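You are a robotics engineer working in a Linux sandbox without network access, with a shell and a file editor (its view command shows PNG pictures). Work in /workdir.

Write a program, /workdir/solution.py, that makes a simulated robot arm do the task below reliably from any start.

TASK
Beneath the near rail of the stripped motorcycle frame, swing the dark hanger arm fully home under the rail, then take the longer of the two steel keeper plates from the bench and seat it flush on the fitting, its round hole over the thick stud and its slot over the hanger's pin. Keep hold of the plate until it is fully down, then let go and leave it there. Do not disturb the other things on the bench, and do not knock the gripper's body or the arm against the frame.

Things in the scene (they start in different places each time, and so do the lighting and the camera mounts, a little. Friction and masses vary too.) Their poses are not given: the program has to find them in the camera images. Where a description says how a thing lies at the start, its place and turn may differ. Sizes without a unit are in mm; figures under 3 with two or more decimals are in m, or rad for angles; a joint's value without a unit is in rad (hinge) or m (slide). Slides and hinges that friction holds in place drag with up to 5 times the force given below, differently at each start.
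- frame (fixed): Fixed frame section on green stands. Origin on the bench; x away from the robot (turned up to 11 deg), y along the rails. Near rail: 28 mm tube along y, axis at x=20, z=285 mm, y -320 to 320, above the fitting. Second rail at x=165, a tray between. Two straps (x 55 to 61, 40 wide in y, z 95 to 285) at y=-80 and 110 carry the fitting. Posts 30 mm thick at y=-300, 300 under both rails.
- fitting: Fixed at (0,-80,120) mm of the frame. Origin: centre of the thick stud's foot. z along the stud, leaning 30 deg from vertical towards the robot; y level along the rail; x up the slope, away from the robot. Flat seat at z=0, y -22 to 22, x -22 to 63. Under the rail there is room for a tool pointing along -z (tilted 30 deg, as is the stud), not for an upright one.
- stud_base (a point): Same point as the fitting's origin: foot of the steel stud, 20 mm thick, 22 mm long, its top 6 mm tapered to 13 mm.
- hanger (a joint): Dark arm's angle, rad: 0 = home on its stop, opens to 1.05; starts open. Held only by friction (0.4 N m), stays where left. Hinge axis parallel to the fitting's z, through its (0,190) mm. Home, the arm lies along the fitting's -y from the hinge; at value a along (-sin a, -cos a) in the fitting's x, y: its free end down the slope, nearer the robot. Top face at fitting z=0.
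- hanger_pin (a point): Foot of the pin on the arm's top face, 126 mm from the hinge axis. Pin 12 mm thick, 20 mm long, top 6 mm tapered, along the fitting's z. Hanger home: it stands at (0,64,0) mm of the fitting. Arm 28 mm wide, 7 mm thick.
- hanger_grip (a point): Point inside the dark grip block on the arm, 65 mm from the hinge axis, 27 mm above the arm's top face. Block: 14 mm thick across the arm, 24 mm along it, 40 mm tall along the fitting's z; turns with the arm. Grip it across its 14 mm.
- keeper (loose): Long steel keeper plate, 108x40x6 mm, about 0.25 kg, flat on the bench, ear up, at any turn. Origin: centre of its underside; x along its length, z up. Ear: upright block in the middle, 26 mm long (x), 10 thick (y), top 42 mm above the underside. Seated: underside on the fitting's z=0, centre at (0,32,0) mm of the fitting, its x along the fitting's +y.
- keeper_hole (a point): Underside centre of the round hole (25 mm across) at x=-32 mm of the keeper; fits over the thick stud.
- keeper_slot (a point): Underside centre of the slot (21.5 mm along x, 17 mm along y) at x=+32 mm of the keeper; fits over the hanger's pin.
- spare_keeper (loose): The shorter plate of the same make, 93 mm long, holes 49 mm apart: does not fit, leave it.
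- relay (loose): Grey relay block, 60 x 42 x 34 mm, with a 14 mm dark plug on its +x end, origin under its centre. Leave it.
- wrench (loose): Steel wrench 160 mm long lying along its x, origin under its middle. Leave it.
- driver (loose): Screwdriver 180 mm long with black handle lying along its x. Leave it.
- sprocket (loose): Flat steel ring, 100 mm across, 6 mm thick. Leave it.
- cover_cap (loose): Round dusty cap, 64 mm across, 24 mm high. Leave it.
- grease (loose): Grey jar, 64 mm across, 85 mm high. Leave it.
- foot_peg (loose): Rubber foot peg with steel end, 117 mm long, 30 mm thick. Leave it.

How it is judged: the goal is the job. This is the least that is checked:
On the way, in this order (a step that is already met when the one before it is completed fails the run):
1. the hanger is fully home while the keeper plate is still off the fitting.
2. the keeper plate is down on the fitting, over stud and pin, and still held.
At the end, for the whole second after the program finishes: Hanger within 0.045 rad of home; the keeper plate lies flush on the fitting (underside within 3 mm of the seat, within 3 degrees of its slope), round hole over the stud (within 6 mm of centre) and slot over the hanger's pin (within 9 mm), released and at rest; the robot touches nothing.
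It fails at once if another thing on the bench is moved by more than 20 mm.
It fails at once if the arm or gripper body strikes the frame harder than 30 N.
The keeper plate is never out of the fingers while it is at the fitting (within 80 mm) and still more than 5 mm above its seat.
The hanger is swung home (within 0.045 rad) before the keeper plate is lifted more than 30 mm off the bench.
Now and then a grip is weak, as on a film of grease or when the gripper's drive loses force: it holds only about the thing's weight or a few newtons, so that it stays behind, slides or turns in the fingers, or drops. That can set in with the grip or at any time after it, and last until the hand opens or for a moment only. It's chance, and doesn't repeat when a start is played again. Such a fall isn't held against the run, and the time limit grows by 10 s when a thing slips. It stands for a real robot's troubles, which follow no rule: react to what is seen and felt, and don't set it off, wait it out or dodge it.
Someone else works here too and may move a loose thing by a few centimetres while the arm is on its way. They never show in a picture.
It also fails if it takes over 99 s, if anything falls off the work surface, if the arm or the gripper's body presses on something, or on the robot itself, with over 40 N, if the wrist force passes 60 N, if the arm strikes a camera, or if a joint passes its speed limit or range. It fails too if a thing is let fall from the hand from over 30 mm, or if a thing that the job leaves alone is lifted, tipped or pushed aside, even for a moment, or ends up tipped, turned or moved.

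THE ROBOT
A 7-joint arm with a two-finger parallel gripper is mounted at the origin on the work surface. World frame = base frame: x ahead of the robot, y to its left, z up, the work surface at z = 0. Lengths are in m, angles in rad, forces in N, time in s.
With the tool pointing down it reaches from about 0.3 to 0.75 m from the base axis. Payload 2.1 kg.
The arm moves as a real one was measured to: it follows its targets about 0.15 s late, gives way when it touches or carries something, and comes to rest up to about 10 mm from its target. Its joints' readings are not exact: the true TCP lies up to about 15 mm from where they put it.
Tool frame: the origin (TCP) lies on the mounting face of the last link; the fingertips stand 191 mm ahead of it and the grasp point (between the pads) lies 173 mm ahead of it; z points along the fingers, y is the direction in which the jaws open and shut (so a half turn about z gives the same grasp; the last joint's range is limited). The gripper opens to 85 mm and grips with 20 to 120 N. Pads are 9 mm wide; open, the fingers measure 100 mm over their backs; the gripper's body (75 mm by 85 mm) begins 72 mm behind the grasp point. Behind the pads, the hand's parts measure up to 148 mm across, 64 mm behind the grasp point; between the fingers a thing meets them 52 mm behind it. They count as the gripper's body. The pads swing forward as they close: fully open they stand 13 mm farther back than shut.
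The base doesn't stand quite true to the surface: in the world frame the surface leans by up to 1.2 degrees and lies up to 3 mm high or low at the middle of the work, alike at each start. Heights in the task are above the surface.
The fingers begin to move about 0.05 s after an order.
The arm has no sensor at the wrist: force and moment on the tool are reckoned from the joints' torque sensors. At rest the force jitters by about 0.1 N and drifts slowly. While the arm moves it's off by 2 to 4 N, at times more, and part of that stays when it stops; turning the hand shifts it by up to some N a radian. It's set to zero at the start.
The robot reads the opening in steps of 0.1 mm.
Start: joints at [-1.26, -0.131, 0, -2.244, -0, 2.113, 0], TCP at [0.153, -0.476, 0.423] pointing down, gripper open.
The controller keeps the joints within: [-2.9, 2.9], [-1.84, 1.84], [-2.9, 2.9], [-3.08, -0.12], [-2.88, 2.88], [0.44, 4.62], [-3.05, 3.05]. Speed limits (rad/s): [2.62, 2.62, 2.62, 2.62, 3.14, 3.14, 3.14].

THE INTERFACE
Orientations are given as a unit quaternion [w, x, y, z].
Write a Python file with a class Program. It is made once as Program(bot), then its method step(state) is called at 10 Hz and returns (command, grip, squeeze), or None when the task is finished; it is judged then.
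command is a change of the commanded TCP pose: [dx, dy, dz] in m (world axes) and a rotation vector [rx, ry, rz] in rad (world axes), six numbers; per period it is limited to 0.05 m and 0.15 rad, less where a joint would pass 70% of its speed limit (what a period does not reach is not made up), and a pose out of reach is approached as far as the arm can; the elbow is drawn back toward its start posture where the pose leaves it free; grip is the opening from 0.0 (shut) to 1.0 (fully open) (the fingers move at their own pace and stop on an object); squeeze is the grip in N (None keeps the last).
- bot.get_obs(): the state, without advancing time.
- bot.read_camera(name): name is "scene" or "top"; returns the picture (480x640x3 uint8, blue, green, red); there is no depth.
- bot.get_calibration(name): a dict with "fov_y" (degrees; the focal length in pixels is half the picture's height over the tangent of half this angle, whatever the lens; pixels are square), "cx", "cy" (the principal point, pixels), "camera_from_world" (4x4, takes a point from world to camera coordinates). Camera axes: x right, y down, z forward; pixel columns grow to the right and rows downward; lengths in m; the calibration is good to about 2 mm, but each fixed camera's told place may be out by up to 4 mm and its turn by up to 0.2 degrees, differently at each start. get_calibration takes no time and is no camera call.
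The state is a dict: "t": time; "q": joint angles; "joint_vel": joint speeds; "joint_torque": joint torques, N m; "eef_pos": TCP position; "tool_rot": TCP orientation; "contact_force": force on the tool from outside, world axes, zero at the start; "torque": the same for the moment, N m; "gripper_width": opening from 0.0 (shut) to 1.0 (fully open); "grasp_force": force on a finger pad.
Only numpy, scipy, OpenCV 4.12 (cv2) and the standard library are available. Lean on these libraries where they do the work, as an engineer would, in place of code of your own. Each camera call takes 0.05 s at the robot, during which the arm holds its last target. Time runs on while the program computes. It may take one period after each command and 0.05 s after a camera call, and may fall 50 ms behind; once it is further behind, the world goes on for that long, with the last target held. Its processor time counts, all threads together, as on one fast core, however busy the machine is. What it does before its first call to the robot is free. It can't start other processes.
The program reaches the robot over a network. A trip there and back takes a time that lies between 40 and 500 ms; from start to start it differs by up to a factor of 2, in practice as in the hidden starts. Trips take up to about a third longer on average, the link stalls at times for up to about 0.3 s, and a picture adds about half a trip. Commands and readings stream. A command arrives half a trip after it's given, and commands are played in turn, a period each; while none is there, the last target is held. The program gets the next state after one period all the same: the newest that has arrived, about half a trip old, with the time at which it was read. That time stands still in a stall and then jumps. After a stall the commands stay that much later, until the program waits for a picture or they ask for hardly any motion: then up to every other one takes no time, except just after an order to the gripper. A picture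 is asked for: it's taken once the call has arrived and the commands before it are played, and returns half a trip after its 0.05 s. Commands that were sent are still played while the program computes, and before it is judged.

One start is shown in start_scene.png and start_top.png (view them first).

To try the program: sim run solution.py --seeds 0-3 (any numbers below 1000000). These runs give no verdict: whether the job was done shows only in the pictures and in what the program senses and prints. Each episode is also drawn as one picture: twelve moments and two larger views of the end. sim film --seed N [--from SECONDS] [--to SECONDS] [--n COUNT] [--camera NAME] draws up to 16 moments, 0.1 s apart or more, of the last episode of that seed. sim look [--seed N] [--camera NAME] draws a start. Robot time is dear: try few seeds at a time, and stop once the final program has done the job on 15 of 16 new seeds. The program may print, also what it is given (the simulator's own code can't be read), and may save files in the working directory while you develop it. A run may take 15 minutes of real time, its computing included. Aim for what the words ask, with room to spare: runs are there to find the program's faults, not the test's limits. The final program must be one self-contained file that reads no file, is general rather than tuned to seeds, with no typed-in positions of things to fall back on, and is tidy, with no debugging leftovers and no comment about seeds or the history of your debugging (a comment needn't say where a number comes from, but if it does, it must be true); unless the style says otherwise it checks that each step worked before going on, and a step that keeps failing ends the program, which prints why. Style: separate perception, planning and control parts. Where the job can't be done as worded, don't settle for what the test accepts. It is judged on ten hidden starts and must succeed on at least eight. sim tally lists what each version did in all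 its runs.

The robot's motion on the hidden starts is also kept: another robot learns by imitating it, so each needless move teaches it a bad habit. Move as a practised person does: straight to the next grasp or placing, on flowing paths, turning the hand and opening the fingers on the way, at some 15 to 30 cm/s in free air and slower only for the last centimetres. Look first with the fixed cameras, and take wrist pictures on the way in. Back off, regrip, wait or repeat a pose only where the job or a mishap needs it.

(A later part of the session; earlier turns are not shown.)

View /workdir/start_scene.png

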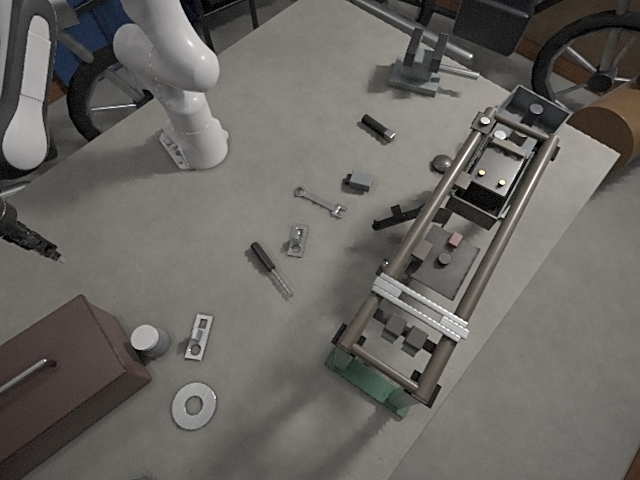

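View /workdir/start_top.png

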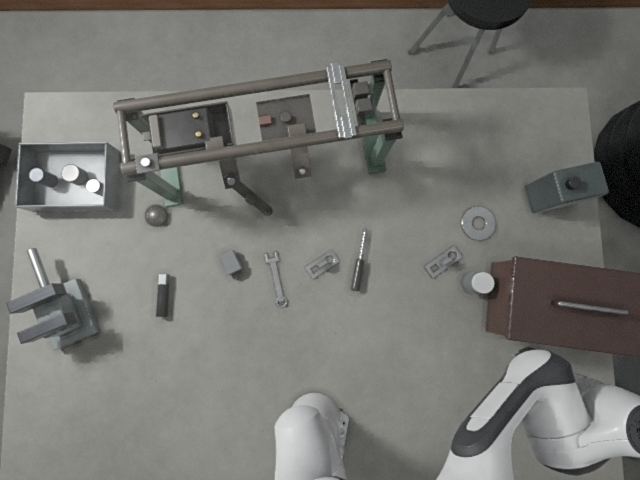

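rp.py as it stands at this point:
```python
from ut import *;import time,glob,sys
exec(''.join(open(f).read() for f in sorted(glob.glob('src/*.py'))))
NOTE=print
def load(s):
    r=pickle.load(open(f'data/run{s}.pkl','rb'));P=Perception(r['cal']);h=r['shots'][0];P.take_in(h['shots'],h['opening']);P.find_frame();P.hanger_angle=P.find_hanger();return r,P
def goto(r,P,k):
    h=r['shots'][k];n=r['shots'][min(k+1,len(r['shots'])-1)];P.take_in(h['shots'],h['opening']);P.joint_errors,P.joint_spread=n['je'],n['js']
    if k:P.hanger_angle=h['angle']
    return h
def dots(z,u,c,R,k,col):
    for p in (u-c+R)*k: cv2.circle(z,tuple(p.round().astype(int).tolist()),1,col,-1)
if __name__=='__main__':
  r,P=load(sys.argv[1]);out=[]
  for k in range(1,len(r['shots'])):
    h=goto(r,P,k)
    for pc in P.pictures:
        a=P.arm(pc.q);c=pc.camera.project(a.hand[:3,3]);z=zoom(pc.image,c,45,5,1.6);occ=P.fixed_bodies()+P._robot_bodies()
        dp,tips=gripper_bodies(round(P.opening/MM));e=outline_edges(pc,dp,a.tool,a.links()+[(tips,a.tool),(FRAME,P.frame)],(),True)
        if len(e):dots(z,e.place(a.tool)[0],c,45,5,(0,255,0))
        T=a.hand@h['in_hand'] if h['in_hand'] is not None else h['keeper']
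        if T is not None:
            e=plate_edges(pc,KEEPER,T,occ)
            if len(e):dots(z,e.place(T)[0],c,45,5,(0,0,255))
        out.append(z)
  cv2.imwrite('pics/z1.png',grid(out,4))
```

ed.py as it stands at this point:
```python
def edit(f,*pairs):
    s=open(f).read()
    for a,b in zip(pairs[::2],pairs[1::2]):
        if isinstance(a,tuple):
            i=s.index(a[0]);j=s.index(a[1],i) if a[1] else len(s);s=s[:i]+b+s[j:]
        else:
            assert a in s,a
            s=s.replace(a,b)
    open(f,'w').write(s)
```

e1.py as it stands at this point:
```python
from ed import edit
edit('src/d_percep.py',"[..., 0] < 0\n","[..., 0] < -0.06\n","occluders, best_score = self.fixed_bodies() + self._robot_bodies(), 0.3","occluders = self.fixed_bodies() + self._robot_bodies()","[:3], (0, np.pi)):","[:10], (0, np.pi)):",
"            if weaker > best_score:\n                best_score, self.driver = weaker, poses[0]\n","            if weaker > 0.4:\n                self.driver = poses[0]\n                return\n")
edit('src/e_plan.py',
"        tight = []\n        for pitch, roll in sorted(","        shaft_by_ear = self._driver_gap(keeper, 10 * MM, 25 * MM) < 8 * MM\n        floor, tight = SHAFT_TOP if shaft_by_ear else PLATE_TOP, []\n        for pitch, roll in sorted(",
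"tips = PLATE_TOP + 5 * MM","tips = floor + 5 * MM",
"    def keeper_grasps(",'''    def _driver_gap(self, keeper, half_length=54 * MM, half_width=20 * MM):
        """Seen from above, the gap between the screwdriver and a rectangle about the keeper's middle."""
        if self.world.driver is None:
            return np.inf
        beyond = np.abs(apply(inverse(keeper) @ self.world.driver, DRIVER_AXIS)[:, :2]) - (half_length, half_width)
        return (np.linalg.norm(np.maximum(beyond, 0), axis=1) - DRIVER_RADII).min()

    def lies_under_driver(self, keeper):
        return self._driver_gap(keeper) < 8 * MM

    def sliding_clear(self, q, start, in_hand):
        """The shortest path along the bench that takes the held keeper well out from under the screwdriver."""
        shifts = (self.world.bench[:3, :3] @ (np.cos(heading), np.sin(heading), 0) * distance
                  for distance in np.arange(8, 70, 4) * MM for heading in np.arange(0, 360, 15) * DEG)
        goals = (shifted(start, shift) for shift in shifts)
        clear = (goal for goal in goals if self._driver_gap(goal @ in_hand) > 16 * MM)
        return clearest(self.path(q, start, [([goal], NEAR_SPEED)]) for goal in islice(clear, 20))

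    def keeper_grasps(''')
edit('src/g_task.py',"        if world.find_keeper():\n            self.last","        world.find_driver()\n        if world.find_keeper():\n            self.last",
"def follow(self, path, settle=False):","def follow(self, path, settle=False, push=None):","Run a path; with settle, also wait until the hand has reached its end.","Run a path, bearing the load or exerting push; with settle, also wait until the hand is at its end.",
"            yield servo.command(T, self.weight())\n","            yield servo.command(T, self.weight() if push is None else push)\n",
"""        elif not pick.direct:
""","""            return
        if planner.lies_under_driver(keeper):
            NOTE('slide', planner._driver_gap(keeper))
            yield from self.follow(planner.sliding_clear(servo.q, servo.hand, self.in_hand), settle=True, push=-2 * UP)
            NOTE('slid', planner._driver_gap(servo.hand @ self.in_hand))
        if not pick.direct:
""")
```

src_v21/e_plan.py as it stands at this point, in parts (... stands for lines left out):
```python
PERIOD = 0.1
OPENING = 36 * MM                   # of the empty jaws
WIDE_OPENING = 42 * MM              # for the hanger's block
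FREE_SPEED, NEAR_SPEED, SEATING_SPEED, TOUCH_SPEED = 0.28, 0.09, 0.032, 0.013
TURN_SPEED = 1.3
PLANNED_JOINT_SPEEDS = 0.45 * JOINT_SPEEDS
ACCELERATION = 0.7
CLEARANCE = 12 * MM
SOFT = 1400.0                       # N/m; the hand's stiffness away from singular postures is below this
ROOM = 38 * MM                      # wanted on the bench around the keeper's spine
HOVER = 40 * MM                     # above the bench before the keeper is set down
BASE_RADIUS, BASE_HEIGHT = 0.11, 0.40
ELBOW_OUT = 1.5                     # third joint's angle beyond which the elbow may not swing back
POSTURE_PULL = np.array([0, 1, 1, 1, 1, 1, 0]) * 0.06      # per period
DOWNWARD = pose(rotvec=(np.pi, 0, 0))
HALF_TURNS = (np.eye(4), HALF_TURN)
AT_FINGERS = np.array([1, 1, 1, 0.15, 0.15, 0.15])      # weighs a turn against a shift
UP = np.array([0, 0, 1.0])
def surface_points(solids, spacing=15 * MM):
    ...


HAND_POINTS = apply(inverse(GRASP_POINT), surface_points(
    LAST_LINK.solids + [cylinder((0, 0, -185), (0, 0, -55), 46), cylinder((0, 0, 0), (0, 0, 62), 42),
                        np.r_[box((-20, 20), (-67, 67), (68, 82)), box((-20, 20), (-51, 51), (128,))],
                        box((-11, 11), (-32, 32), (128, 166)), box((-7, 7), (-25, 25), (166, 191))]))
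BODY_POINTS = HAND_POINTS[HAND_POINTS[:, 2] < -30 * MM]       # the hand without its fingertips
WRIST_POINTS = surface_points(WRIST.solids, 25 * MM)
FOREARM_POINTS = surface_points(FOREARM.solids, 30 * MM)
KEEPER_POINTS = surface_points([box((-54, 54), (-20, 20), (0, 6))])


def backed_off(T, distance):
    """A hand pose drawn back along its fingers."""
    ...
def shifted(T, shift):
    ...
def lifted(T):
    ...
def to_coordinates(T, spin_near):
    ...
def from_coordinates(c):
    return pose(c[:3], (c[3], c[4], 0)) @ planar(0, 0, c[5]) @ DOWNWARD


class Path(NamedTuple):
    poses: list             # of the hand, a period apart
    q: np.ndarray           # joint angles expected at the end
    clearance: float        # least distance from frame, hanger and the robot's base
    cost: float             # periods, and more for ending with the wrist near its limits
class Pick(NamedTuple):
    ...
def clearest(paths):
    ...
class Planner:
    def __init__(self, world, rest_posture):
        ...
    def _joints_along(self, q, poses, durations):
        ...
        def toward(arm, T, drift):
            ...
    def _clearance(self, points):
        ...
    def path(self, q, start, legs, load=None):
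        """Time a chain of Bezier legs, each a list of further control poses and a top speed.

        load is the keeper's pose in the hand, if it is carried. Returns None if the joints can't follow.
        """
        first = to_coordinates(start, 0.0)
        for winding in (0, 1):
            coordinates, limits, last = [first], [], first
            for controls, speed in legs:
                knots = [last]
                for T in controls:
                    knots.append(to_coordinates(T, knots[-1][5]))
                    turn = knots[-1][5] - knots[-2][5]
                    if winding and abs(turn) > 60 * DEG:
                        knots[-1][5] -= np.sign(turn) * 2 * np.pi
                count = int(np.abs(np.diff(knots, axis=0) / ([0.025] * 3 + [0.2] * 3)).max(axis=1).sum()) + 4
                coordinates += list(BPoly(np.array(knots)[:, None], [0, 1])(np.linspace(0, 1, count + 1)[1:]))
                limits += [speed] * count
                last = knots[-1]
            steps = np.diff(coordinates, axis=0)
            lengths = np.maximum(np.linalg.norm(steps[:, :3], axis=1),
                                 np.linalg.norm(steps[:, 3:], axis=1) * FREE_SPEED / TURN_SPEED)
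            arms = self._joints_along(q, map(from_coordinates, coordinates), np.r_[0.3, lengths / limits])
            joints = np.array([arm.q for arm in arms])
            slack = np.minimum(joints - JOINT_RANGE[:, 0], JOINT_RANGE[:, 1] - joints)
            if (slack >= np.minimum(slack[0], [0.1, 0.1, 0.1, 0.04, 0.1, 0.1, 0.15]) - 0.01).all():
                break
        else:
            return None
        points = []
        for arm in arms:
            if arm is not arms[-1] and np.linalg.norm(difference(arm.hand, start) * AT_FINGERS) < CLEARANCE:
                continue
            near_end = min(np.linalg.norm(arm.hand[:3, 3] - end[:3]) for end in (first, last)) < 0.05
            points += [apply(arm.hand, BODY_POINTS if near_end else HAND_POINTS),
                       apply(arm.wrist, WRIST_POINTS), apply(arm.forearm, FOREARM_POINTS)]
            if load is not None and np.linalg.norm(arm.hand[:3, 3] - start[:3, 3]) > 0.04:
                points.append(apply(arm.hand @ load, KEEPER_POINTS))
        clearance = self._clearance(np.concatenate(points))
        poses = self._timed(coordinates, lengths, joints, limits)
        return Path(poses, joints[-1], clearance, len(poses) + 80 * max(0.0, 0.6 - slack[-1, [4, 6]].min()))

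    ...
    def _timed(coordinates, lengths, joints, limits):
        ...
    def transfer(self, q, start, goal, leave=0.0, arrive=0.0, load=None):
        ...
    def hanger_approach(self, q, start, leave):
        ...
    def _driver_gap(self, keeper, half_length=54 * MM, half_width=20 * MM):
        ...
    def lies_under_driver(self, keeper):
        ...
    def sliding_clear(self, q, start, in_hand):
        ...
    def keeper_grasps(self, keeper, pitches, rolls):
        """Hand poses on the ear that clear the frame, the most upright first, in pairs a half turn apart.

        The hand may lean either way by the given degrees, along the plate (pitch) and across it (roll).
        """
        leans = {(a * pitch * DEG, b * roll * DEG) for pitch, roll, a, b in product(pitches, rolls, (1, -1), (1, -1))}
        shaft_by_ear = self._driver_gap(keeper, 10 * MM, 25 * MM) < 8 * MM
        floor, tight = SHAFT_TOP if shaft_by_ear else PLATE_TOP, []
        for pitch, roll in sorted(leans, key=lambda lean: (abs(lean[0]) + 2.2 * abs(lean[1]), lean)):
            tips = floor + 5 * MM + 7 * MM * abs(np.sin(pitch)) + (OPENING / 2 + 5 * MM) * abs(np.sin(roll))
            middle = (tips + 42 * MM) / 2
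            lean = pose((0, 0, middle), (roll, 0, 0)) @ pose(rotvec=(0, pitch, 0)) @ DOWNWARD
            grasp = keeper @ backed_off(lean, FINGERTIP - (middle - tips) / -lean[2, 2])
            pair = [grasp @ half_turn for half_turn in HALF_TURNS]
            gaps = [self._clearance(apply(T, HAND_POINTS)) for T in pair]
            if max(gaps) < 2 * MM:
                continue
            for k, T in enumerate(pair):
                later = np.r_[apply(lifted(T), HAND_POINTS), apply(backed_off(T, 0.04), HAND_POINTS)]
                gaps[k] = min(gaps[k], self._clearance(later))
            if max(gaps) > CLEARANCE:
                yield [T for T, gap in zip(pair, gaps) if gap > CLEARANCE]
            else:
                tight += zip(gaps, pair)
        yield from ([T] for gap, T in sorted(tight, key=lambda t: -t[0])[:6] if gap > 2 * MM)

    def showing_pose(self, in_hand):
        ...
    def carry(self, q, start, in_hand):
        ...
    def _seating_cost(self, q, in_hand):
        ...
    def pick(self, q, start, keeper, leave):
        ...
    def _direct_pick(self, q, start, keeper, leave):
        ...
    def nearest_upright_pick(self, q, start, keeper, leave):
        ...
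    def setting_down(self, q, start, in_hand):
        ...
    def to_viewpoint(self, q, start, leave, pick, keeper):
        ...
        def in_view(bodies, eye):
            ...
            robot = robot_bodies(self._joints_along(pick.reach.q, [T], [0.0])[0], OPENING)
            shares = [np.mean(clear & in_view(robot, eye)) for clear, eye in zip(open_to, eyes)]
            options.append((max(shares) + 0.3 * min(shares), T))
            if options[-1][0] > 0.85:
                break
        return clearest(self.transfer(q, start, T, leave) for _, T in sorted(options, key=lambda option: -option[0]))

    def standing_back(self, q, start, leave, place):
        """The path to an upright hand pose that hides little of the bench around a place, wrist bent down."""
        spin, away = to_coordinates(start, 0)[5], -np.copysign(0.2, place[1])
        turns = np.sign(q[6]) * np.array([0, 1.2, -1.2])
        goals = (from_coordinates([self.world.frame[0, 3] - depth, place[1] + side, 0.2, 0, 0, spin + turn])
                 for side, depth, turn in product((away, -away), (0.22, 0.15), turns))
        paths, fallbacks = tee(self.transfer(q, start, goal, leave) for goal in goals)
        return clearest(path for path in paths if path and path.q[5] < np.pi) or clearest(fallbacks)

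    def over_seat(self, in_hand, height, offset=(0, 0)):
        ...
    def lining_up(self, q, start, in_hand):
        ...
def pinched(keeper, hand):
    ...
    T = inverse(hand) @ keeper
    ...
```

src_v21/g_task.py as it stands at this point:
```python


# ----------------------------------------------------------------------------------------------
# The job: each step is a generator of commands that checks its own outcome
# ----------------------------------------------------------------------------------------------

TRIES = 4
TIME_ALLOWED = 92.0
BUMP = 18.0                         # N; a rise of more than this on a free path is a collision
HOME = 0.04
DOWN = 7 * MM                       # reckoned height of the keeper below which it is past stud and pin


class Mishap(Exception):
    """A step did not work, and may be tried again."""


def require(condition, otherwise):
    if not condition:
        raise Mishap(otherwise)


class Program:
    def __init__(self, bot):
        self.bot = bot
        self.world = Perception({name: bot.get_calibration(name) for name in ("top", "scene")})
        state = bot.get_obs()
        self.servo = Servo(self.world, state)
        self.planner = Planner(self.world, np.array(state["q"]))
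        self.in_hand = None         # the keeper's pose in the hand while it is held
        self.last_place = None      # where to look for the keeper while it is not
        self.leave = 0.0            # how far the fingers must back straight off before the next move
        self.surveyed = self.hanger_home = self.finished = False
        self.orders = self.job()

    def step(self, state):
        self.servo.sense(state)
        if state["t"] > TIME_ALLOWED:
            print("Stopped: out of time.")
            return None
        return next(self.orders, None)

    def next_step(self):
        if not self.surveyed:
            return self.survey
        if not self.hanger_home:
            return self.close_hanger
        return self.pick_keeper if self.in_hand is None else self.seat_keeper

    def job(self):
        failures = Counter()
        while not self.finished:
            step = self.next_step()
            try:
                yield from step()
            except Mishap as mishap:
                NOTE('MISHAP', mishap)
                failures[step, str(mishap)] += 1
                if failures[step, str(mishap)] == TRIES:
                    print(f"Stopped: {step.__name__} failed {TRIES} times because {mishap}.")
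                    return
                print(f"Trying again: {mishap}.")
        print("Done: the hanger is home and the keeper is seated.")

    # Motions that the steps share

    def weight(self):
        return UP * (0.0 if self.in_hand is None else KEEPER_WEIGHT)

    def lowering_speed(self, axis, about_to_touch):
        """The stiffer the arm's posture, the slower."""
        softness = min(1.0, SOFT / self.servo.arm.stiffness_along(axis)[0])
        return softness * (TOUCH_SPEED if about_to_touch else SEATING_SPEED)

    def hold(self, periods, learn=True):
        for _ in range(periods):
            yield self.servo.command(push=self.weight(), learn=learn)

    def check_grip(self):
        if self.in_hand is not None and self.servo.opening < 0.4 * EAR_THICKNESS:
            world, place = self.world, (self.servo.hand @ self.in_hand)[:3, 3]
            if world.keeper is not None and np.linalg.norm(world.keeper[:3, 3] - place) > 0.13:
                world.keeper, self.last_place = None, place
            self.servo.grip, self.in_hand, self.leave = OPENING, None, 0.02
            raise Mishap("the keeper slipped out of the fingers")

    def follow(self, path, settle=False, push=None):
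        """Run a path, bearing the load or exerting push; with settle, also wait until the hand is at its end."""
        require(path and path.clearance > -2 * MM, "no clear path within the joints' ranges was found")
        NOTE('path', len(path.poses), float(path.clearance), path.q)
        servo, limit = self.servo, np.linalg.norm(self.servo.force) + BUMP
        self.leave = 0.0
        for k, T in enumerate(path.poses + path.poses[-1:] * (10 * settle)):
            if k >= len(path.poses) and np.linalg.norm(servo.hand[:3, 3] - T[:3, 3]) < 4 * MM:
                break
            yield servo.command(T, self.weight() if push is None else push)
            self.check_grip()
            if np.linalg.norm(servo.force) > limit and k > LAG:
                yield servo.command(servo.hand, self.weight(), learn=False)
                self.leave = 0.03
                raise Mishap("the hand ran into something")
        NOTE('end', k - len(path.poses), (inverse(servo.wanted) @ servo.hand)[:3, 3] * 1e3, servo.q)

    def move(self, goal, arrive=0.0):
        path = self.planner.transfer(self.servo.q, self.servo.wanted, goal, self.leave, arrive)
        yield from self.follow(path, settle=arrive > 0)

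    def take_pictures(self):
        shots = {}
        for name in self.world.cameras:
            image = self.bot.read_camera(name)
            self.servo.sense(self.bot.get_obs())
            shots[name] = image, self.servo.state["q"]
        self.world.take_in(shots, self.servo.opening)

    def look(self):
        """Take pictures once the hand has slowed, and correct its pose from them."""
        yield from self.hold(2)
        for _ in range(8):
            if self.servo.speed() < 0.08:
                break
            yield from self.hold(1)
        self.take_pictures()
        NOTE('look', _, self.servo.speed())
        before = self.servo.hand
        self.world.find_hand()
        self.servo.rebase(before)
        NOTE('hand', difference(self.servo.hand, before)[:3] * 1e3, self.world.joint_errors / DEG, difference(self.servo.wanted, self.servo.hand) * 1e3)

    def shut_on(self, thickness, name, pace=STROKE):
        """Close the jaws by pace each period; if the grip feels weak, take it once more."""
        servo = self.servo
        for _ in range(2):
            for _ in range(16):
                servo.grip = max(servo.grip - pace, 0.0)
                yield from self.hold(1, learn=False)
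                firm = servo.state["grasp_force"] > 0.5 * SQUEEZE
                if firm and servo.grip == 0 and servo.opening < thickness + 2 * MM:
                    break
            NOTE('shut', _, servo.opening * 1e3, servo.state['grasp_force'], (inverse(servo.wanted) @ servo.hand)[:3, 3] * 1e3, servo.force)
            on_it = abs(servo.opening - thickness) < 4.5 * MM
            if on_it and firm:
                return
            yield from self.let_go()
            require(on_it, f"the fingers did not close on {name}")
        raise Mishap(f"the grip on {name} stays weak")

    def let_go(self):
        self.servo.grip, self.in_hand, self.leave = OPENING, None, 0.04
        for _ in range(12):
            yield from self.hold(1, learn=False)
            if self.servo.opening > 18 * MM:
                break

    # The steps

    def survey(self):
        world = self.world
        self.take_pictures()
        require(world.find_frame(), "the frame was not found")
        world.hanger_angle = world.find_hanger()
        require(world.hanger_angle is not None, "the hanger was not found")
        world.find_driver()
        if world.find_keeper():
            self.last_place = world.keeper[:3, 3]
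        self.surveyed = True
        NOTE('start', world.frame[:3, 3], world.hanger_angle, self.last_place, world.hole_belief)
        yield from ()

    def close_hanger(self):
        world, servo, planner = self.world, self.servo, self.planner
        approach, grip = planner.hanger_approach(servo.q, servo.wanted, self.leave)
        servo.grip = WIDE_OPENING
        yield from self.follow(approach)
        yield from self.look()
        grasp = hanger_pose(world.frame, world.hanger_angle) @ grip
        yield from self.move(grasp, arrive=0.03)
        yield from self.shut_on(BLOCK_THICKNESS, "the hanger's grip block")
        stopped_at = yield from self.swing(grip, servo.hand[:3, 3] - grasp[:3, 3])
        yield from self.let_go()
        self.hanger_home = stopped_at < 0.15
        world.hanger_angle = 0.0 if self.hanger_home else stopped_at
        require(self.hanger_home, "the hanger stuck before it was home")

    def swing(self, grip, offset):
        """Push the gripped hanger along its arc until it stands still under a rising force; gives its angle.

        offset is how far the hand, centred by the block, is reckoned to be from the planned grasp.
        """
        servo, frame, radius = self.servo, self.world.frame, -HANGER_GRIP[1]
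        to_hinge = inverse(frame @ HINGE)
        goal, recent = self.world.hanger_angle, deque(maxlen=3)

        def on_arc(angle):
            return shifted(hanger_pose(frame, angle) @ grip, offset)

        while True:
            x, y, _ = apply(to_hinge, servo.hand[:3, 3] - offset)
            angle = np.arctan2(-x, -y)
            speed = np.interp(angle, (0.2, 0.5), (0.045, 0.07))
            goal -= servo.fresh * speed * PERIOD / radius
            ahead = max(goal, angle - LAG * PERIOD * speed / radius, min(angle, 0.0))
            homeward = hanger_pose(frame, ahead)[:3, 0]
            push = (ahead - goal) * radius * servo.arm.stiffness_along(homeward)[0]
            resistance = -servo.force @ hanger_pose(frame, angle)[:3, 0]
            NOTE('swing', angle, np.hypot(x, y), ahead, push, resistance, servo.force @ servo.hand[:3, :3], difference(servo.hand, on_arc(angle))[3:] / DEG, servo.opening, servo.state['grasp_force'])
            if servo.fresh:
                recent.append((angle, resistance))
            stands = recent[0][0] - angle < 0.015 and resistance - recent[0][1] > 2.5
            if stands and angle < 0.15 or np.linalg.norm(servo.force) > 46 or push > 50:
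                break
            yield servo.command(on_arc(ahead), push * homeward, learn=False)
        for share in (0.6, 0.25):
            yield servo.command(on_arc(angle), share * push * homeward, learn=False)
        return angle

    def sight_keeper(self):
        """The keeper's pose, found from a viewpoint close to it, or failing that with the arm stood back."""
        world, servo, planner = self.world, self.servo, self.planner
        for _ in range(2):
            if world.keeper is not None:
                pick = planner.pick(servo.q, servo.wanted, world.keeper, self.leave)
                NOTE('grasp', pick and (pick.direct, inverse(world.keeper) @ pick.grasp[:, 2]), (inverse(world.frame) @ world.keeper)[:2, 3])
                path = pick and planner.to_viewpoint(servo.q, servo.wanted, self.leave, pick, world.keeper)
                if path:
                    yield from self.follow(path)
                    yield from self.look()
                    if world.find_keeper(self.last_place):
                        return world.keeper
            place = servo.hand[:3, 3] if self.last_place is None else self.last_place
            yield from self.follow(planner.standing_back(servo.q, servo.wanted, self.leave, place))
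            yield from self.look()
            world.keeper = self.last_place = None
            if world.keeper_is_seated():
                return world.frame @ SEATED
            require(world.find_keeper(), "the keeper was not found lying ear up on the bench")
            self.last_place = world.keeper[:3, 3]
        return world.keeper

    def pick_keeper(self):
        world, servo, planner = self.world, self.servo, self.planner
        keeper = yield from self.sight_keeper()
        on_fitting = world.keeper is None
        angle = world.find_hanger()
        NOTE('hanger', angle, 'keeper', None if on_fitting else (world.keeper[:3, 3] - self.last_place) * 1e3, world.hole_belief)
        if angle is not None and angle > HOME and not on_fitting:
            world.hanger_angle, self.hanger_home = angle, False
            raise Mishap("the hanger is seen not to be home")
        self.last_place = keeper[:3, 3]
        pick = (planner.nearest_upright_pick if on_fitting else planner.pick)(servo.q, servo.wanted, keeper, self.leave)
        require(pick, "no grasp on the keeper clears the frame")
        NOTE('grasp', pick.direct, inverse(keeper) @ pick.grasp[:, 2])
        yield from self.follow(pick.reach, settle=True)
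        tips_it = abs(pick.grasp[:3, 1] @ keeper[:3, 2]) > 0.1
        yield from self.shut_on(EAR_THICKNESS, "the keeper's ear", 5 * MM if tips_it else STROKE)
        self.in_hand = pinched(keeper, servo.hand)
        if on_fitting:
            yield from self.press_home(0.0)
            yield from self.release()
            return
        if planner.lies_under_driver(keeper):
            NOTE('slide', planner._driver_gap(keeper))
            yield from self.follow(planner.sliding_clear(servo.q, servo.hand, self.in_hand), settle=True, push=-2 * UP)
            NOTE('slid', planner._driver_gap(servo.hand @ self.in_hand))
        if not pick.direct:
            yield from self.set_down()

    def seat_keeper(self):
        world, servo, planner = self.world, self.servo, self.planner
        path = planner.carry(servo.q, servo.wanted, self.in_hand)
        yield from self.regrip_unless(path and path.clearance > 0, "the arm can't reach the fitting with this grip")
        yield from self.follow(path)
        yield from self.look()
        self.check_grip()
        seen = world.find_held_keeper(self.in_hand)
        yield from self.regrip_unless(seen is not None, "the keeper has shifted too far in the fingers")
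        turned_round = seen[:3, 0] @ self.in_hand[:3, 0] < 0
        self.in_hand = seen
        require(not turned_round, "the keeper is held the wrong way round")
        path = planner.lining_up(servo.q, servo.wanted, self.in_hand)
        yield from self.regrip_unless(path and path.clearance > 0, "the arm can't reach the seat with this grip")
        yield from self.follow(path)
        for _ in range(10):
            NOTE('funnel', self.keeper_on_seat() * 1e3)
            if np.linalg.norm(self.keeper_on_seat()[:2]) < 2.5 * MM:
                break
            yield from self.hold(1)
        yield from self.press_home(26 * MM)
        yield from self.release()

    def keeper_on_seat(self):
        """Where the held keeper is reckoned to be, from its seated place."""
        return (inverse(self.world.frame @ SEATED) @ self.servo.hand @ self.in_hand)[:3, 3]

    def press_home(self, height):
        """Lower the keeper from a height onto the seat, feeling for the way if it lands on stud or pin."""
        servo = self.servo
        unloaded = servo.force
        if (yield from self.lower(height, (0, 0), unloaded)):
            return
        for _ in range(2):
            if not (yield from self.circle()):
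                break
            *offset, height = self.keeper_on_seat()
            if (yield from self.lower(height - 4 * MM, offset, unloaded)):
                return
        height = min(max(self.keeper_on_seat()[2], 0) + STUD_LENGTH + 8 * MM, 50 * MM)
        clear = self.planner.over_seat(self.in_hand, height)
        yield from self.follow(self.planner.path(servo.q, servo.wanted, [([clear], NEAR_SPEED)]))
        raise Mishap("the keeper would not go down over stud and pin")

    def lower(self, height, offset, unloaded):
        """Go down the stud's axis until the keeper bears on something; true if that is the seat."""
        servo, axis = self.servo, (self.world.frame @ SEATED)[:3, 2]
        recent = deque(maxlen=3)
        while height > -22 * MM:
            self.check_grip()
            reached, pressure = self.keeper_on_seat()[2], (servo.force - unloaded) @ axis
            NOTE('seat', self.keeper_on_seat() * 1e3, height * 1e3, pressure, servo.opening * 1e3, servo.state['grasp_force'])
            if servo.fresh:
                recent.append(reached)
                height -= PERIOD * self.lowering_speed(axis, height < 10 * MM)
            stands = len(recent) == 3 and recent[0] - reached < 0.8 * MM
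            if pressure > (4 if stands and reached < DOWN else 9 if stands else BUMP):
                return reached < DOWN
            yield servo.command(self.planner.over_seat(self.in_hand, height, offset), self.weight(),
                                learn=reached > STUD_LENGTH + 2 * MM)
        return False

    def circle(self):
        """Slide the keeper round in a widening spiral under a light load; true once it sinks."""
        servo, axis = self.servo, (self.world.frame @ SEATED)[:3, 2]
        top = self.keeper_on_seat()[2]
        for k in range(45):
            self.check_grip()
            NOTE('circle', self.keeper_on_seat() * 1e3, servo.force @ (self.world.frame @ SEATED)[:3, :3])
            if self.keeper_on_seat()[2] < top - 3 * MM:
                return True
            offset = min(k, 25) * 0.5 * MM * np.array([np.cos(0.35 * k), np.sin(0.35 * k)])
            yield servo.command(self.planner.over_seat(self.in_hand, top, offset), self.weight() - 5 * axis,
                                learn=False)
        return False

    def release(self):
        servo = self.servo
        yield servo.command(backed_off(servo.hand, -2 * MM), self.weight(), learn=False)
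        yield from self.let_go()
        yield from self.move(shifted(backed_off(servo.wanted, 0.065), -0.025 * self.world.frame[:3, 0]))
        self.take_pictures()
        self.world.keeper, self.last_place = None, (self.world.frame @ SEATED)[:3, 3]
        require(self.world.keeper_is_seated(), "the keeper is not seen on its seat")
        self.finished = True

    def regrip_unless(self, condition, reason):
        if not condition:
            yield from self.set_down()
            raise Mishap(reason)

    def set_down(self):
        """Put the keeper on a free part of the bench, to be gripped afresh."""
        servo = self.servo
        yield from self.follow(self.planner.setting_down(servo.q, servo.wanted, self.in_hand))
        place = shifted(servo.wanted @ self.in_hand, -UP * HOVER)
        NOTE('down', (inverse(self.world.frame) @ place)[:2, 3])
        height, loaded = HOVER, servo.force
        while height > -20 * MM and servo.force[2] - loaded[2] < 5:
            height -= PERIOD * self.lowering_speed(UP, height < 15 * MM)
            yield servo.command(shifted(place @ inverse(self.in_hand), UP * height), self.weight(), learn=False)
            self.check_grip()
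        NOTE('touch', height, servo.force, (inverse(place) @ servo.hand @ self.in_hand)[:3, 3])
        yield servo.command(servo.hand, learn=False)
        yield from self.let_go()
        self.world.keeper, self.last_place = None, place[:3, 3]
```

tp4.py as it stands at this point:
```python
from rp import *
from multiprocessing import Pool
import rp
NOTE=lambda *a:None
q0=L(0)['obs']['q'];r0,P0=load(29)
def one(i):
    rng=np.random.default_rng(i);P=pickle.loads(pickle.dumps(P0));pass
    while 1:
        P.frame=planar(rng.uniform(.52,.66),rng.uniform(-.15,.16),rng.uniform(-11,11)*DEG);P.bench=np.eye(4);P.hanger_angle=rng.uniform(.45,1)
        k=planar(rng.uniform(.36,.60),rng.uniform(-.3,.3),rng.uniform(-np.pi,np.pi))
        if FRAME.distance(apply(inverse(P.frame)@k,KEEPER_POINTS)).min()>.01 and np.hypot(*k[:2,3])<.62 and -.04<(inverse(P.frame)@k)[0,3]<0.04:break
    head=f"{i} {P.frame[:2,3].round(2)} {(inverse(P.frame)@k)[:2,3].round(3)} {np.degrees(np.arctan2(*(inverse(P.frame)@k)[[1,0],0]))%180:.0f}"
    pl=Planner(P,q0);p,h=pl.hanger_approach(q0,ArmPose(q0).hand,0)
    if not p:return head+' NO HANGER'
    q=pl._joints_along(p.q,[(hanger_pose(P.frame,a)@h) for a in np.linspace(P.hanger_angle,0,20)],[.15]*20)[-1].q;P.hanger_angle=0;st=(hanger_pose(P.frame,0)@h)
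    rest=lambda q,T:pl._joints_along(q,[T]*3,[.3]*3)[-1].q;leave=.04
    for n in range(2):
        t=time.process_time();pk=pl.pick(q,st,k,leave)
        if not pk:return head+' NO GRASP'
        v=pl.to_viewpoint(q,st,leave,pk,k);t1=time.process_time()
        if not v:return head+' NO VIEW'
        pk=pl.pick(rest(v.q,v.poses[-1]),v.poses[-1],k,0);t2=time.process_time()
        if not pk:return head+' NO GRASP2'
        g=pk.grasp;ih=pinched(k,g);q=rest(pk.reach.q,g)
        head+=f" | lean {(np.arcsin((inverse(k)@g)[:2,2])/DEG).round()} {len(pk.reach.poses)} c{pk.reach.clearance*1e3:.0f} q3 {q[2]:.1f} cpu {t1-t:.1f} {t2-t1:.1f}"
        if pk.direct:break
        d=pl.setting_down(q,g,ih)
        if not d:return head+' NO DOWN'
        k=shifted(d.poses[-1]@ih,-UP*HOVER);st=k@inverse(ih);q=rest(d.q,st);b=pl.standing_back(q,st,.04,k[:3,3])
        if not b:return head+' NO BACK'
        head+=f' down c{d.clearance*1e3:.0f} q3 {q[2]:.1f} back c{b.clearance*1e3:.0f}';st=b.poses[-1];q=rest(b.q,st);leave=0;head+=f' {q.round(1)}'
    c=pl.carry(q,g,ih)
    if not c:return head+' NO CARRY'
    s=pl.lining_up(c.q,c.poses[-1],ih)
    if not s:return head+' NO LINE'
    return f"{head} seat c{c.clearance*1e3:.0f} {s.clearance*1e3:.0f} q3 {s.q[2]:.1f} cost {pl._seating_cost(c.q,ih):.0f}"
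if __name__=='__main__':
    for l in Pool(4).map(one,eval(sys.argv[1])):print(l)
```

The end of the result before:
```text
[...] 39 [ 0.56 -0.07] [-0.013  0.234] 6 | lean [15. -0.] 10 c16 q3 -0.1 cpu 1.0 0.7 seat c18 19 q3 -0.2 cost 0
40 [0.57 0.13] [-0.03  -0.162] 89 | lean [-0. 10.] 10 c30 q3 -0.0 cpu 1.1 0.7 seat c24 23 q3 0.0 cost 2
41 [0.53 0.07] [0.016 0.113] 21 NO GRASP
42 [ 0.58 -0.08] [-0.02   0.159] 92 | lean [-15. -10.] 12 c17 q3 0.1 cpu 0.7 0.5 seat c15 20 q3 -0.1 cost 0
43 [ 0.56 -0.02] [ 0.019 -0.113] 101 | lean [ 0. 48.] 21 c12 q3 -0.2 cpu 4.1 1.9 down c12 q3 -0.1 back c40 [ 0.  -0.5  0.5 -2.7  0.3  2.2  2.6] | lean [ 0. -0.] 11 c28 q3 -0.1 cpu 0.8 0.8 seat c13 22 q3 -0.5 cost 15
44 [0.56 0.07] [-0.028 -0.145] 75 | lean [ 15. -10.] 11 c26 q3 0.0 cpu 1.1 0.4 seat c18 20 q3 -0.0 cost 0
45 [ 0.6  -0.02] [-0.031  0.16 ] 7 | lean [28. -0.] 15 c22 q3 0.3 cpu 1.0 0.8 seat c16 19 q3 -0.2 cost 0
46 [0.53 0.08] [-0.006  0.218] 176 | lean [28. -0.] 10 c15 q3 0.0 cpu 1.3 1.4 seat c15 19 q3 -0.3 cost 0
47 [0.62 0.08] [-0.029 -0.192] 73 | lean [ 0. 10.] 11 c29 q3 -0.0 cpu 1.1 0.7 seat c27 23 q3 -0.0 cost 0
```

```bash
cd /workdir && cat > t30.py <<'E'
from rp import *
for s in(400,401):
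    r,P=load(s);P.find_keeper();goto(r,P,1);P.find_keeper(P.keeper[:3,3]);K=P.keeper;P.hanger_angle=0
    st=[x for x in r['steps'] if x[0]['t']<8.8][-1];q=np.array(st[0]['q']);pl=Planner(P,np.array(r['steps'][0][0]['q']));print(q)
    log=[];o=pl._joints_along
    def ja(*a):
        x=o(*a);log.append(np.array([y.q for y in x]));return x
    pl._joints_along=ja
    for pair in islice(pl.keeper_grasps(K,(0, 15, 28, 40, 48, 55, 62), (0, 10, 20, 30), (40, 48, 55, 62)),30):
        g=pair[0];log.clear();p=pl.transfer(q,st[1],g,.04,.035);J=log[0]
        print((inverse(K)@g)[:3,2].round(2),round(pl._clearance(apply(g,HAND_POINTS))*1e3),round(pl._clearance(apply(lifted(g),HAND_POINTS))*1e3),p and round(p.clearance*1e3),'end',J[-1].round(2),'min4',J[:,3].min().round(2),'max6',J[:,5].max().round(2))
E
python3 t30.py
```

```text
[-0.1433 -0.0142  0.2597 -2.5256 -1.1929  2.7343 -0.2304]
[ 0.   -0.82 -0.57] 13 18 None end [ 0.29  0.36 -0.33 -2.53 -3.66  2.38  0.29] min4 -2.71 max6 3.16
[ 0.   -0.88 -0.47] 20 22 None end [ 0.27  0.41 -0.34 -2.57 -3.62  2.17  0.23] min4 -2.72 max6 3.12
[-0.   -0.74 -0.67] 5 11 None end [ 0.22  0.33 -0.23 -2.47 -3.73  2.59  0.35] min4 -2.71 max6 3.21
[-0.   -0.74 -0.67] 5 11 None end [ 0.18  0.32 -0.19 -2.47 -3.72  2.6   3.48] min4 -2.71 max6 3.22
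[ 0.   -0.64 -0.77] 5 10 5 end [-1.09  0.65  0.9  -2.29 -2.92  3.01 -0.99] min4 -2.71 max6 3.28
[ 0.   -0.64 -0.77] 5 10 1 end [-1.31  0.84  1.02 -2.35 -2.56  2.91  1.58] min4 -2.71 max6 3.29
[-0.0977  0.0205  0.1799 -2.502  -1.3261  2.8386 -0.2962]
[ 0.82 -0.   -0.57] 17 20 None end [-0.14  0.41  0.09 -2.38 -3.31  2.53  3.18] min4 -2.64 max6 3.05
[ 0.88 -0.   -0.47] 22 27 None end [-0.02  0.44 -0.04 -2.44 -3.31  2.31  3.21] min4 -2.64 max6 3.02
[-0.88 -0.   -0.47] 13 14 None end [ 0.02  1.73 -0.06  0.07 -0.02  0.6  -0.11] min4 -2.6 max6 2.84
[ 0.82  0.1  -0.56] 16 22 None end [-0.07  0.4  -0.01 -2.4  -3.54  2.49  3.52] min4 -2.65 max6 3.12
[ 0.88 -0.08 -0.46] 18 23 None end [-0.01  0.43 -0.01 -2.46 -3.15  2.3   2.96] min4 -2.64 max6 2.98
[ 0.88  0.08 -0.46] 22 29 None end [ 0.04  0.44 -0.12 -2.46 -3.46  2.28  3.49] min4 -2.64 max6 3.06
[-0.88  0.08 -0.46] 21 16 None end [-0.02  1.61 -0.   -0.12  0.    0.64 -0.2 ] min4 -2.6 max6 2.84
[-0.82  0.2  -0.54] 20 13 -15 end [-0.1   1.28  0.07 -0.72  0.03  1.01 -0.3 ] min4 -2.6 max6 2.84
[-0.88  0.16 -0.44] 26 18 None end [-0.11  0.86  0.07 -1.53  0.02  1.28 -0.29] min4 -2.6 max6 2.84
[ 0.82 -0.29 -0.5 ] 13 19 12 end [-0.03  0.39  0.1  -2.46 -2.73  2.35  2.36] min4 -2.63 max6 2.87
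[-0.82  0.29 -0.5 ] 21 15 -12 end [-0.16  1.22  0.11 -0.87  0.07  1.05 -0.41] min4 -2.6 max6 2.84
[ 0.88 -0.23 -0.41] 13 23 None end [ 0.03  0.43  0.03 -2.51 -2.87  2.19  2.49] min4 -2.67 max6 2.89
[-0.88  0.23 -0.41] 25 20 None end [ 0.14  1.91  0.33  0.53 -0.21  0.31 -0.43] min4 -2.6 max6 2.84
[ 0.88  0.16 -0.44] 12 25 None end [ 0.11  0.44 -0.23 -2.47 -3.6   2.2   3.75] min4 -2.65 max6 3.11
[ 0.88  0.16 -0.44] 12 25 None end [ 0.09  0.44 -0.21 -2.47 -3.6   2.21  0.6 ] min4 -2.65 max6 3.11
[ 0.74 -0.   -0.67] 12 12 None end [-0.44  0.43  0.37 -2.3  -3.23  2.76  3.  ] min4 -2.64 max6 3.1
[ 0.74 -0.   -0.67] 12 12 None end [-0.27  0.41  0.21 -2.3  -3.29  2.75 -0.02] min4 -2.64 max6 3.1
[ 0.82 -0.1  -0.56] 12 17 None end [-0.12  0.39  0.09 -2.41 -3.09  2.51  2.87] min4 -2.64 max6 2.99
[ 0.82 -0.1  -0.56] 12 17 None end [-0.09  0.39  0.07 -2.41 -3.1   2.51 -0.25] min4 -2.64 max6 2.99
```

```bash
cd /workdir && python3 - <<'E'
from ed import edit
edit('src/e_plan.py',
'''HOVER = 40 * MM ''','''CLUTTER = 36 * MM                   # height of the things that lie near the keeper
HOVER = 40 * MM ''',
'''WRIST_POINTS = ''','''BULK_POINTS = HAND_POINTS[HAND_POINTS[:, 2] < -100 * MM]      # the hand without its fingers
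WRIST_POINTS = ''',
'''    clearance: float        # least distance from frame, hanger and the robot's base
''','''    clearance: float        # least distance from frame, hanger, the robot's base and the bench's clutter
''',
'''        points = []
        for arm in arms:
''','''        points, bulk = [], []
        for arm in arms:
''',
'''            points += [apply(arm.hand, BODY_POINTS if near_end else HAND_POINTS),
                       apply(arm.wrist, WRIST_POINTS), apply(arm.forearm, FOREARM_POINTS)]
''','''            links = [apply(arm.wrist, WRIST_POINTS), apply(arm.forearm, FOREARM_POINTS)]
            points += links + [apply(arm.hand, BODY_POINTS if near_end else HAND_POINTS)]
            bulk += links + [apply(arm.hand, BULK_POINTS)]
''',
'''        clearance = self._clearance(np.concatenate(points))
''','''        clearance = min(self._clearance(np.concatenate(points)), np.concatenate(bulk)[:, 2].min() - CLUTTER)
''',
'''            pair = [grasp @ half_turn''','''            if grasp[:3, 2] @ self.world.frame[:3, 0] < -0.6:
                continue
            pair = [grasp @ half_turn''',
'''    def standing_back(self''','''    def leaning_in(self, q, start, leave, keeper):
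        """The path to a hand pose that points under the frame at the keeper.

        The hand comes upright first and then leans in the arm's plane; any other way, the wrist flips over.
        """
        heading = planar(0, 0, np.arctan2(keeper[1, 3], keeper[0, 3]))
        reach = np.linalg.norm(keeper[:2, 3]) - apply(inverse(self.world.frame), keeper[:3, 3])[0]
        options = []
        for half_turn in HALF_TURNS:
            upright = heading @ pose((reach - 0.13, 0, 0.16)) @ DOWNWARD @ half_turn
            leaning = heading @ pose((reach - 0.065, 0, 0.085), (0, -42 * DEG, 0)) @ DOWNWARD @ half_turn
            first = self.transfer(q, start, upright, leave)
            then = first and self.path(first.q, upright, [([leaning], FREE_SPEED)])
            if then:
                options.append(Path(first.poses + then.poses, then.q, min(first.clearance, then.clearance),
                                    first.cost + then.cost + 5 * abs(then.q[6])))
        return clearest(sorted(options, key=lambda path: path.cost))

    def standing_back(self''')
edit('src/g_task.py',
'''                if path:
                    yield from self.follow(path)
''','''                path = path or planner.leaning_in(servo.q, servo.wanted, self.leave, world.keeper)
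                if path:
                    yield from self.follow(path)
''')
t=open('tp4.py').read()
t=t.replace("""        if not pk:return head+' NO GRASP'
        v=pl.to_viewpoint(q,st,leave,pk,k);t1""","""        v=pk and pl.to_viewpoint(q,st,leave,pk,k)
        if not v:
            v=pl.leaning_in(q,st,leave,k);head+=f' LEAN {v and (v.q.round(1),round(v.clearance*1e3))}'
        t1""").replace("q3 {q[2]:.1f} cpu","q {q[2:6].round(1)} cpu").replace("    head=f","    if i in REAL:P.frame,k=REAL[i]\n    head=f").replace("def one(i):","REAL={400:(planar(.538,-.009,-2.5*DEG),planar(.538,-.009,-2.5*DEG)@planar(.003,.027,111*DEG)),401:(planar(.561,.006,7.4*DEG),planar(.561,.006,7.4*DEG)@planar(.021,-.02,-1.6*DEG))}\ndef one(i):")
open('tp4.py','w').write(t)
E
OMP_NUM_THREADS=1 OPENBLAS_NUM_THREADS=1 python3 tp4.py '[400,401,*range(48)]' > deep.txt; grep -c NO deep.txt; grep -E "LEAN|NO|down" deep.txt | sed 's/array//' | cut -c1-290
```

```text
2
400 [ 0.54 -0.01] [0.003 0.027] 111 | lean [  0. -55.] 13 c13 q [ 0.2 -2.6 -0.4  4.2] cpu 1.9 0.1 NO BACK
401 [0.56 0.01] [ 0.021 -0.02 ] 178 LEAN (([-0. ,  0.3, -0. , -2.9, -0. ,  3.9,  0. ]), 19) | lean [55. -0.] 11 c16 q [ 0.1 -2.5 -0.2  4.2] cpu 1.6 0.1 down c16 q3 -0.1 back c29 [ 1.4 -0.8 -1.5 -2.2  2.3  4.3 -1.9] | lean [28. -0.] 8 c40 q [-2.1 -2.4  1.5  4.2] cpu 1.2 0.5 down c35 q3 -2.1
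0 [ 0.6  -0.06] [-0.017 -0.022] 34 | lean [-55.  -0.] 11 c14 q [ 0.1 -2.2  1.8  2.4] cpu 0.7 0.8 down c15 q3 0.2 back c30 [-0.6 -0.3  0.2 -2.6  0.1  2.3  1.6] | lean [ 0. -0.] 8 c35 q [ 0.2 -2.5 -0.1  2.7] cpu 0.1 0.1 seat c22 22 q3 -0.5 cost 0
1 [0.56 0.  ] [-0.02   0.029] 89 LEAN (([ 0.1,  0.2, -0. , -2.9, -0. ,  3.9,  0. ]), 19) | lean [ 0. 40.] 9 c29 q [ 0.  -2.7 -0.2  3.9] cpu 1.2 0.1 down c31 q3 0.1 back c16 [-1.4 -0.8  1.5 -2.2 -2.3  4.3  1.9] | lean [-0. -0.] 10 c24 q [ 1.9 -2.1 -1.9  4.2] cpu 0.3 0.3 down c22 q3 1.9 back
3 [0.52 0.07] [-0.015  0.189] 77 | lean [ 0. 40.] 8 c32 q [ 0.  -2.3 -1.7  2.6] cpu 0.9 0.6 down c25 q3 0.1 back c40 [ 0.6 -0.7 -0.3 -2.8 -0.2  2.2 -2.3] | lean [-15.  -0.] 11 c40 q [ 0.1 -2.5  0.6  2.9] cpu 0.4 0.3 seat c21 19 q3 0.8 cost 2
4 [ 0.57 -0.08] [0.017 0.13 ] 96 LEAN (([ 0.1,  0.3,  0. , -2.9,  0. ,  3.9, -0. ]), 19) | lean [ 0. 55.] 11 c12 q [ 0.  -2.5 -0.   4.2] cpu 1.4 0.3 down c12 q3 0.1 back c3 [-1.4 -0.9  1.5 -2.1 -2.2  4.4  1.7] | lean [-0. -0.] 12 c9 q [ 1.9 -2.1 -1.9  4.3] cpu 0.5 0.7 down c11 q3 1.9 back 
6 [ 0.6  -0.04] [-0.005  0.123] 66 | lean [  0. -40.] 11 c12 q [ 0.  -2.2 -1.8  2.7] cpu 0.2 0.1 down c14 q3 0.0 back c19 [-0.  -0.1 -0.4 -2.4 -0.1  2.2 -2.7] | lean [-0. -0.] 8 c39 q [ 0.  -2.5 -0.   2.7] cpu 0.1 0.1 seat c13 21 q3 -0.2 cost 1
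9 [0.54 0.13] [-0.036 -0.086] 104 LEAN (([ 0. ,  0.2,  0. , -2.9,  0. ,  3.9, -0. ]), 19) | lean [  0. -40.] 10 c33 q [ 0.1 -2.8 -0.3  3.9] cpu 1.4 0.1 down c24 q3 0.0 back c15 [-1.3 -0.7  1.4 -2.2 -2.3  4.3  1.8] | lean [ 0. -0.] 13 c15 q [ 1.9 -2.2 -1.9  4.2] cpu 0.5 0.4 down c20 q3 1.9 
10 [0.57 0.06] [0.002 0.   ] 102 NO GRASP2
11 [0.54 0.09] [ 0.012 -0.066] 169 | lean [-55.   6.] 11 c17 q [ 0.  -2.5 -2.6  2.4] cpu 0.2 0.8 down c17 q3 0.0 back c33 [ 0.6 -0.5 -0.1 -2.7 -0.1  2.2 -1.4] | lean [15. -0.] 11 c18 q [-0.2 -2.5  0.5  2.5] cpu 0.2 0.1 seat c22 19 q3 -0.2 cost 0
14 [0.58 0.01] [ 0.03  -0.126] 173 | lean [62. -9.] 11 c4 q [-0.  -2.4 -2.8  2.3] cpu 1.1 0.9 down c10 q3 0.1 back c19 [ 0.6 -0.3 -0.1 -2.6 -0.   2.3  1.5] | lean [ 0. -0.] 11 c25 q [-0.1 -2.6  0.1  2.7] cpu 0.1 0.1 seat c14 21 q3 -0.2 cost 0
15 [ 0.57 -0.01] [0.002 0.042] 149 | lean [-62.   5.] 11 c8 q [ 0.  -2.5 -2.3  2.2] cpu 0.3 0.3 down c13 q3 -0.0 back c16 [ 0.6 -0.4 -0.1 -2.6 -0.1  2.2  1.6] | lean [ 0. -0.] 8 c19 q [-0.2 -2.6  0.1  2.7] cpu 0.1 0.1 seat c18 21 q3 -0.3 cost 0
17 [0.58 0.03] [-0.028 -0.086] 74 | lean [ 0. 40.] 11 c25 q [ 0.2 -2.3 -2.6  2.9] cpu 1.3 0.7 down c27 q3 0.2 back c40 [ 0.4 -0.4  0.1 -2.6  0.   2.3 -1.4] | lean [-0. -0.] 11 c40 q [ 0.  -2.6 -0.   2.7] cpu 0.1 0.1 seat c16 21 q3 0.1 cost 0
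18 [0.58 0.07] [ 0.02  -0.033] 57 | lean [  0. -62.] 11 c3 q [-0.1 -2.3 -1.9  2.3] cpu 0.8 0.6 down c9 q3 -0.1 back c11 [ 0.1 -0.2 -0.6 -2.4 -0.1  2.2 -2.5] | lean [ 0. -0.] 10 c33 q [-0.  -2.6  0.   2.7] cpu 0.1 0.1 seat c19 21 q3 0.1 cost 5
19 [0.56 0.04] [ 0.017 -0.036] 66 | lean [  0. -55.] 11 c9 q [ 0.1 -2.4 -2.5  2.5] cpu 0.4 0.3 down c8 q3 0.1 back c30 [ 0.6 -0.4 -0.1 -2.7 -0.   2.2 -1.6] | lean [ 0. -0.] 10 c32 q [-0.1 -2.6  0.   2.7] cpu 0.2 0.1 seat c18 22 q3 -0.4 cost 11
21 [0.54 0.15] [-0.004  0.149] 72 | lean [ 0. 40.] 11 c19 q [-0.  -2.2 -1.6  2.6] cpu 0.3 0.2 down c21 q3 0.0 back c40 [ 0.7 -0.6 -0.3 -2.8 -0.2  2.2 -2.3] | lean [ 0. -0.] 8 c29 q [ 0.  -2.3 -0.   2.6] cpu 0.4 0.3 seat c18 21 q3 0.2 cost 15
22 [0.54 0.15] [-0.018  0.007] 124 | lean [-48. -20.] 11 c8 q [-0.1 -2.3 -1.6  2.3] cpu 0.9 0.8 down c13 q3 -0.1 back c40 [ 0.6 -0.6 -0.3 -2.8 -0.2  2.2 -1.7] | lean [-0. -0.] 10 c30 q [-0.  -2.3  0.   2.7] cpu 0.1 0.1 seat c12 21 q3 0.0 cost 1
24 [0.55 0.1 ] [0.029 0.09 ] 112 | lean [62.  5.] 13 c8 q [-0.3 -1.8 -0.9  2. ] cpu 0.8 0.7 down c12 q3 -0.3 back c16 [ 0.7 -0.6 -0.4 -2.8 -0.3  2.2  1.7] | lean [-15.  -0.] 12 c40 q [-0.1 -2.3  0.6  2.6] cpu 0.4 0.4 seat c18 19 q3 -0.0 cost 0
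26 [0.53 0.1 ] [0.015 0.025] 89 | lean [ 0. 55.] 9 c15 q [ 0.1 -2.5 -2.6  2.4] cpu 0.2 0.1 down c15 q3 0.0 back c29 [ 0.6 -0.5 -0.1 -2.7 -0.1  2.2 -1.4] | lean [ 0. -0.] 12 c32 q [-0.1 -2.7  0.   2.8] cpu 0.3 0.3 seat c27 22 q3 0.6 cost 30
27 [ 0.56 -0.04] [-0.012  0.012] 47 | lean [62.  5.] 12 c8 q [ 0.1 -2.2  1.5  2.1] cpu 0.8 0.6 down c11 q3 0.2 back c16 [-0.7 -0.4  0.2 -2.7  0.1  2.2 -1.8] | lean [-0. -0.] 10 c19 q [ 0.2 -2.6 -0.1  2.8] cpu 0.1 0.1 seat c13 21 q3 -0.3 cost 0
28 [ 0.57 -0.08] [-0.029  0.07 ] 104 | lean [ 0. 40.] 11 c34 q [-0.2 -2.4  2.4  2.8] cpu 0.1 0.1 down c37 q3 -0.2 back c40 [ 0.1 -0.4  0.4 -2.7  0.2  2.2  2.5] | lean [-0. -0.] 11 c38 q [-0.1 -2.6  0.   2.7] cpu 0.2 0.1 seat c18 22 q3 -0.8 cost 1
29 [0.57 0.  ] [0.023 0.064] 46 | lean [  0. -62.] 13 c4 q [-0.2 -2.1 -1.6  2.2] cpu 0.5 0.5 down c11 q3 -0.2 back c12 [ 0.7 -0.4 -0.2 -2.6 -0.1  2.2  1.8] | lean [ 0. -0.] 12 c32 q [-0.3 -2.6  0.1  2.7] cpu 0.1 0.1 seat c20 21 q3 -0.2 cost 0
31 [0.59 0.05] [ 0.006 -0.001] 49 LEAN (([ 0.1,  0.3,  0. , -2.8,  0. ,  3.8, -0. ]), 19) | lean [-55.  17.] 17 c4 q [ 0.2 -2.4 -0.8  4.1] cpu 0.8 0.5 down c4 q3 0.0 back c14 [ 0.2  0.5 -0.9 -1.7 -2.7  4.3  2.3] | lean [-15.  -0.] 8 c26 q [-0.6 -2.  -2.2  3.9] cpu 0.7 0.6 seat c25 19 q3 -1
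33 [0.55 0.15] [-0.026 -0.028] 31 | lean [-48.  -0.] 13 c17 q [ 0.3 -2.7 -0.4  4. ] cpu 1.4 0.5 down c20 q3 0.0 back c31 [-1.3 -0.8  1.5 -2.1 -2.3  4.4  1.7] | lean [-15.  -0.] 11 c40 q [ 2.  -2.3 -1.8  4.2] cpu 1.0 0.9 down c37 q3 2.0 back c40 [-2.3 -0.8  1.4 -2.3 -2.3  4.4  0.5] seat c18
34 [0.57 0.02] [-0.015  0.098] 61 | lean [ 0. 40.] 11 c12 q [ 0.1 -2.4 -2.   2.7] cpu 0.1 0.1 down c13 q3 0.1 back c20 [-0.  -0.5 -0.4 -2.7 -0.2  2.2 -2.4] | lean [ 0. -0.] 10 c32 q [ 0.1 -2.6 -0.   2.7] cpu 0.1 0.1 seat c12 21 q3 -0.1 cost 0
37 [ 0.53 -0.09] [ 0.008 -0.06 ] 55 | lean [-62.  -5.] 11 c8 q [-2.1 -2.3  0.2  2.7] cpu 0.8 0.6 down c15 q3 -2.1 back c16 [-0.1 -0.7  0.1 -2.9  0.1  2.2 -0.9] | lean [15. -0.] 8 c40 q [-0.  -2.7 -0.5  2.6] cpu 0.2 0.2 seat c27 19 q3 -0.1 cost 0
38 [0.6  0.13] [-0.017 -0.111] 121 | lean [ 0. 40.] 8 c25 q [ 0.2 -2.2 -1.5  3.6] cpu 0.2 0.1 down c27 q3 0.3 back c26 [-1.6 -0.8  1.5 -2.1 -2.2  4.4  2.1] | lean [-0. -0.] 10 c36 q [ 1.9 -2.  -1.9  4.3] cpu 0.7 0.6 down c38 q3 1.8 back c38 [-1.6 -0.9  1.5 -2.1 -2.2  4.5  0.4] seat c13 22 
41 [0.53 0.07] [0.016 0.113] 21 LEAN (([ 0.3,  0.3,  0. , -2.8,  0. ,  3.8, -0. ]), 19) | lean [-55.  -6.] 11 c13 q [ 0.1 -2.5 -0.1  4.2] cpu 1.5 0.3 down c13 q3 -0.1 back c33 [ 2.  -0.6 -1.3 -2.4  2.5  4.2 -2. ] | lean [-15.  -0.] 12 c40 q [ 0.6 -1.9  2.2  3.8] cpu 1.0 0.4 seat c14 19 q3 
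43 [ 0.56 -0.02] [ 0.019 -0.113] 101 | lean [ 0. 48.] 21 c12 q [-0.2 -2.3  2.3  2.6] cpu 1.3 0.4 down c12 q3 -0.1 back c40 [ 0.  -0.5  0.5 -2.7  0.3  2.2  2.6] | lean [ 0. -0.] 11 c28 q [-0.1 -2.6  0.   2.8] cpu 0.2 0.2 seat c13 22 q3 -0.5 cost 15
```

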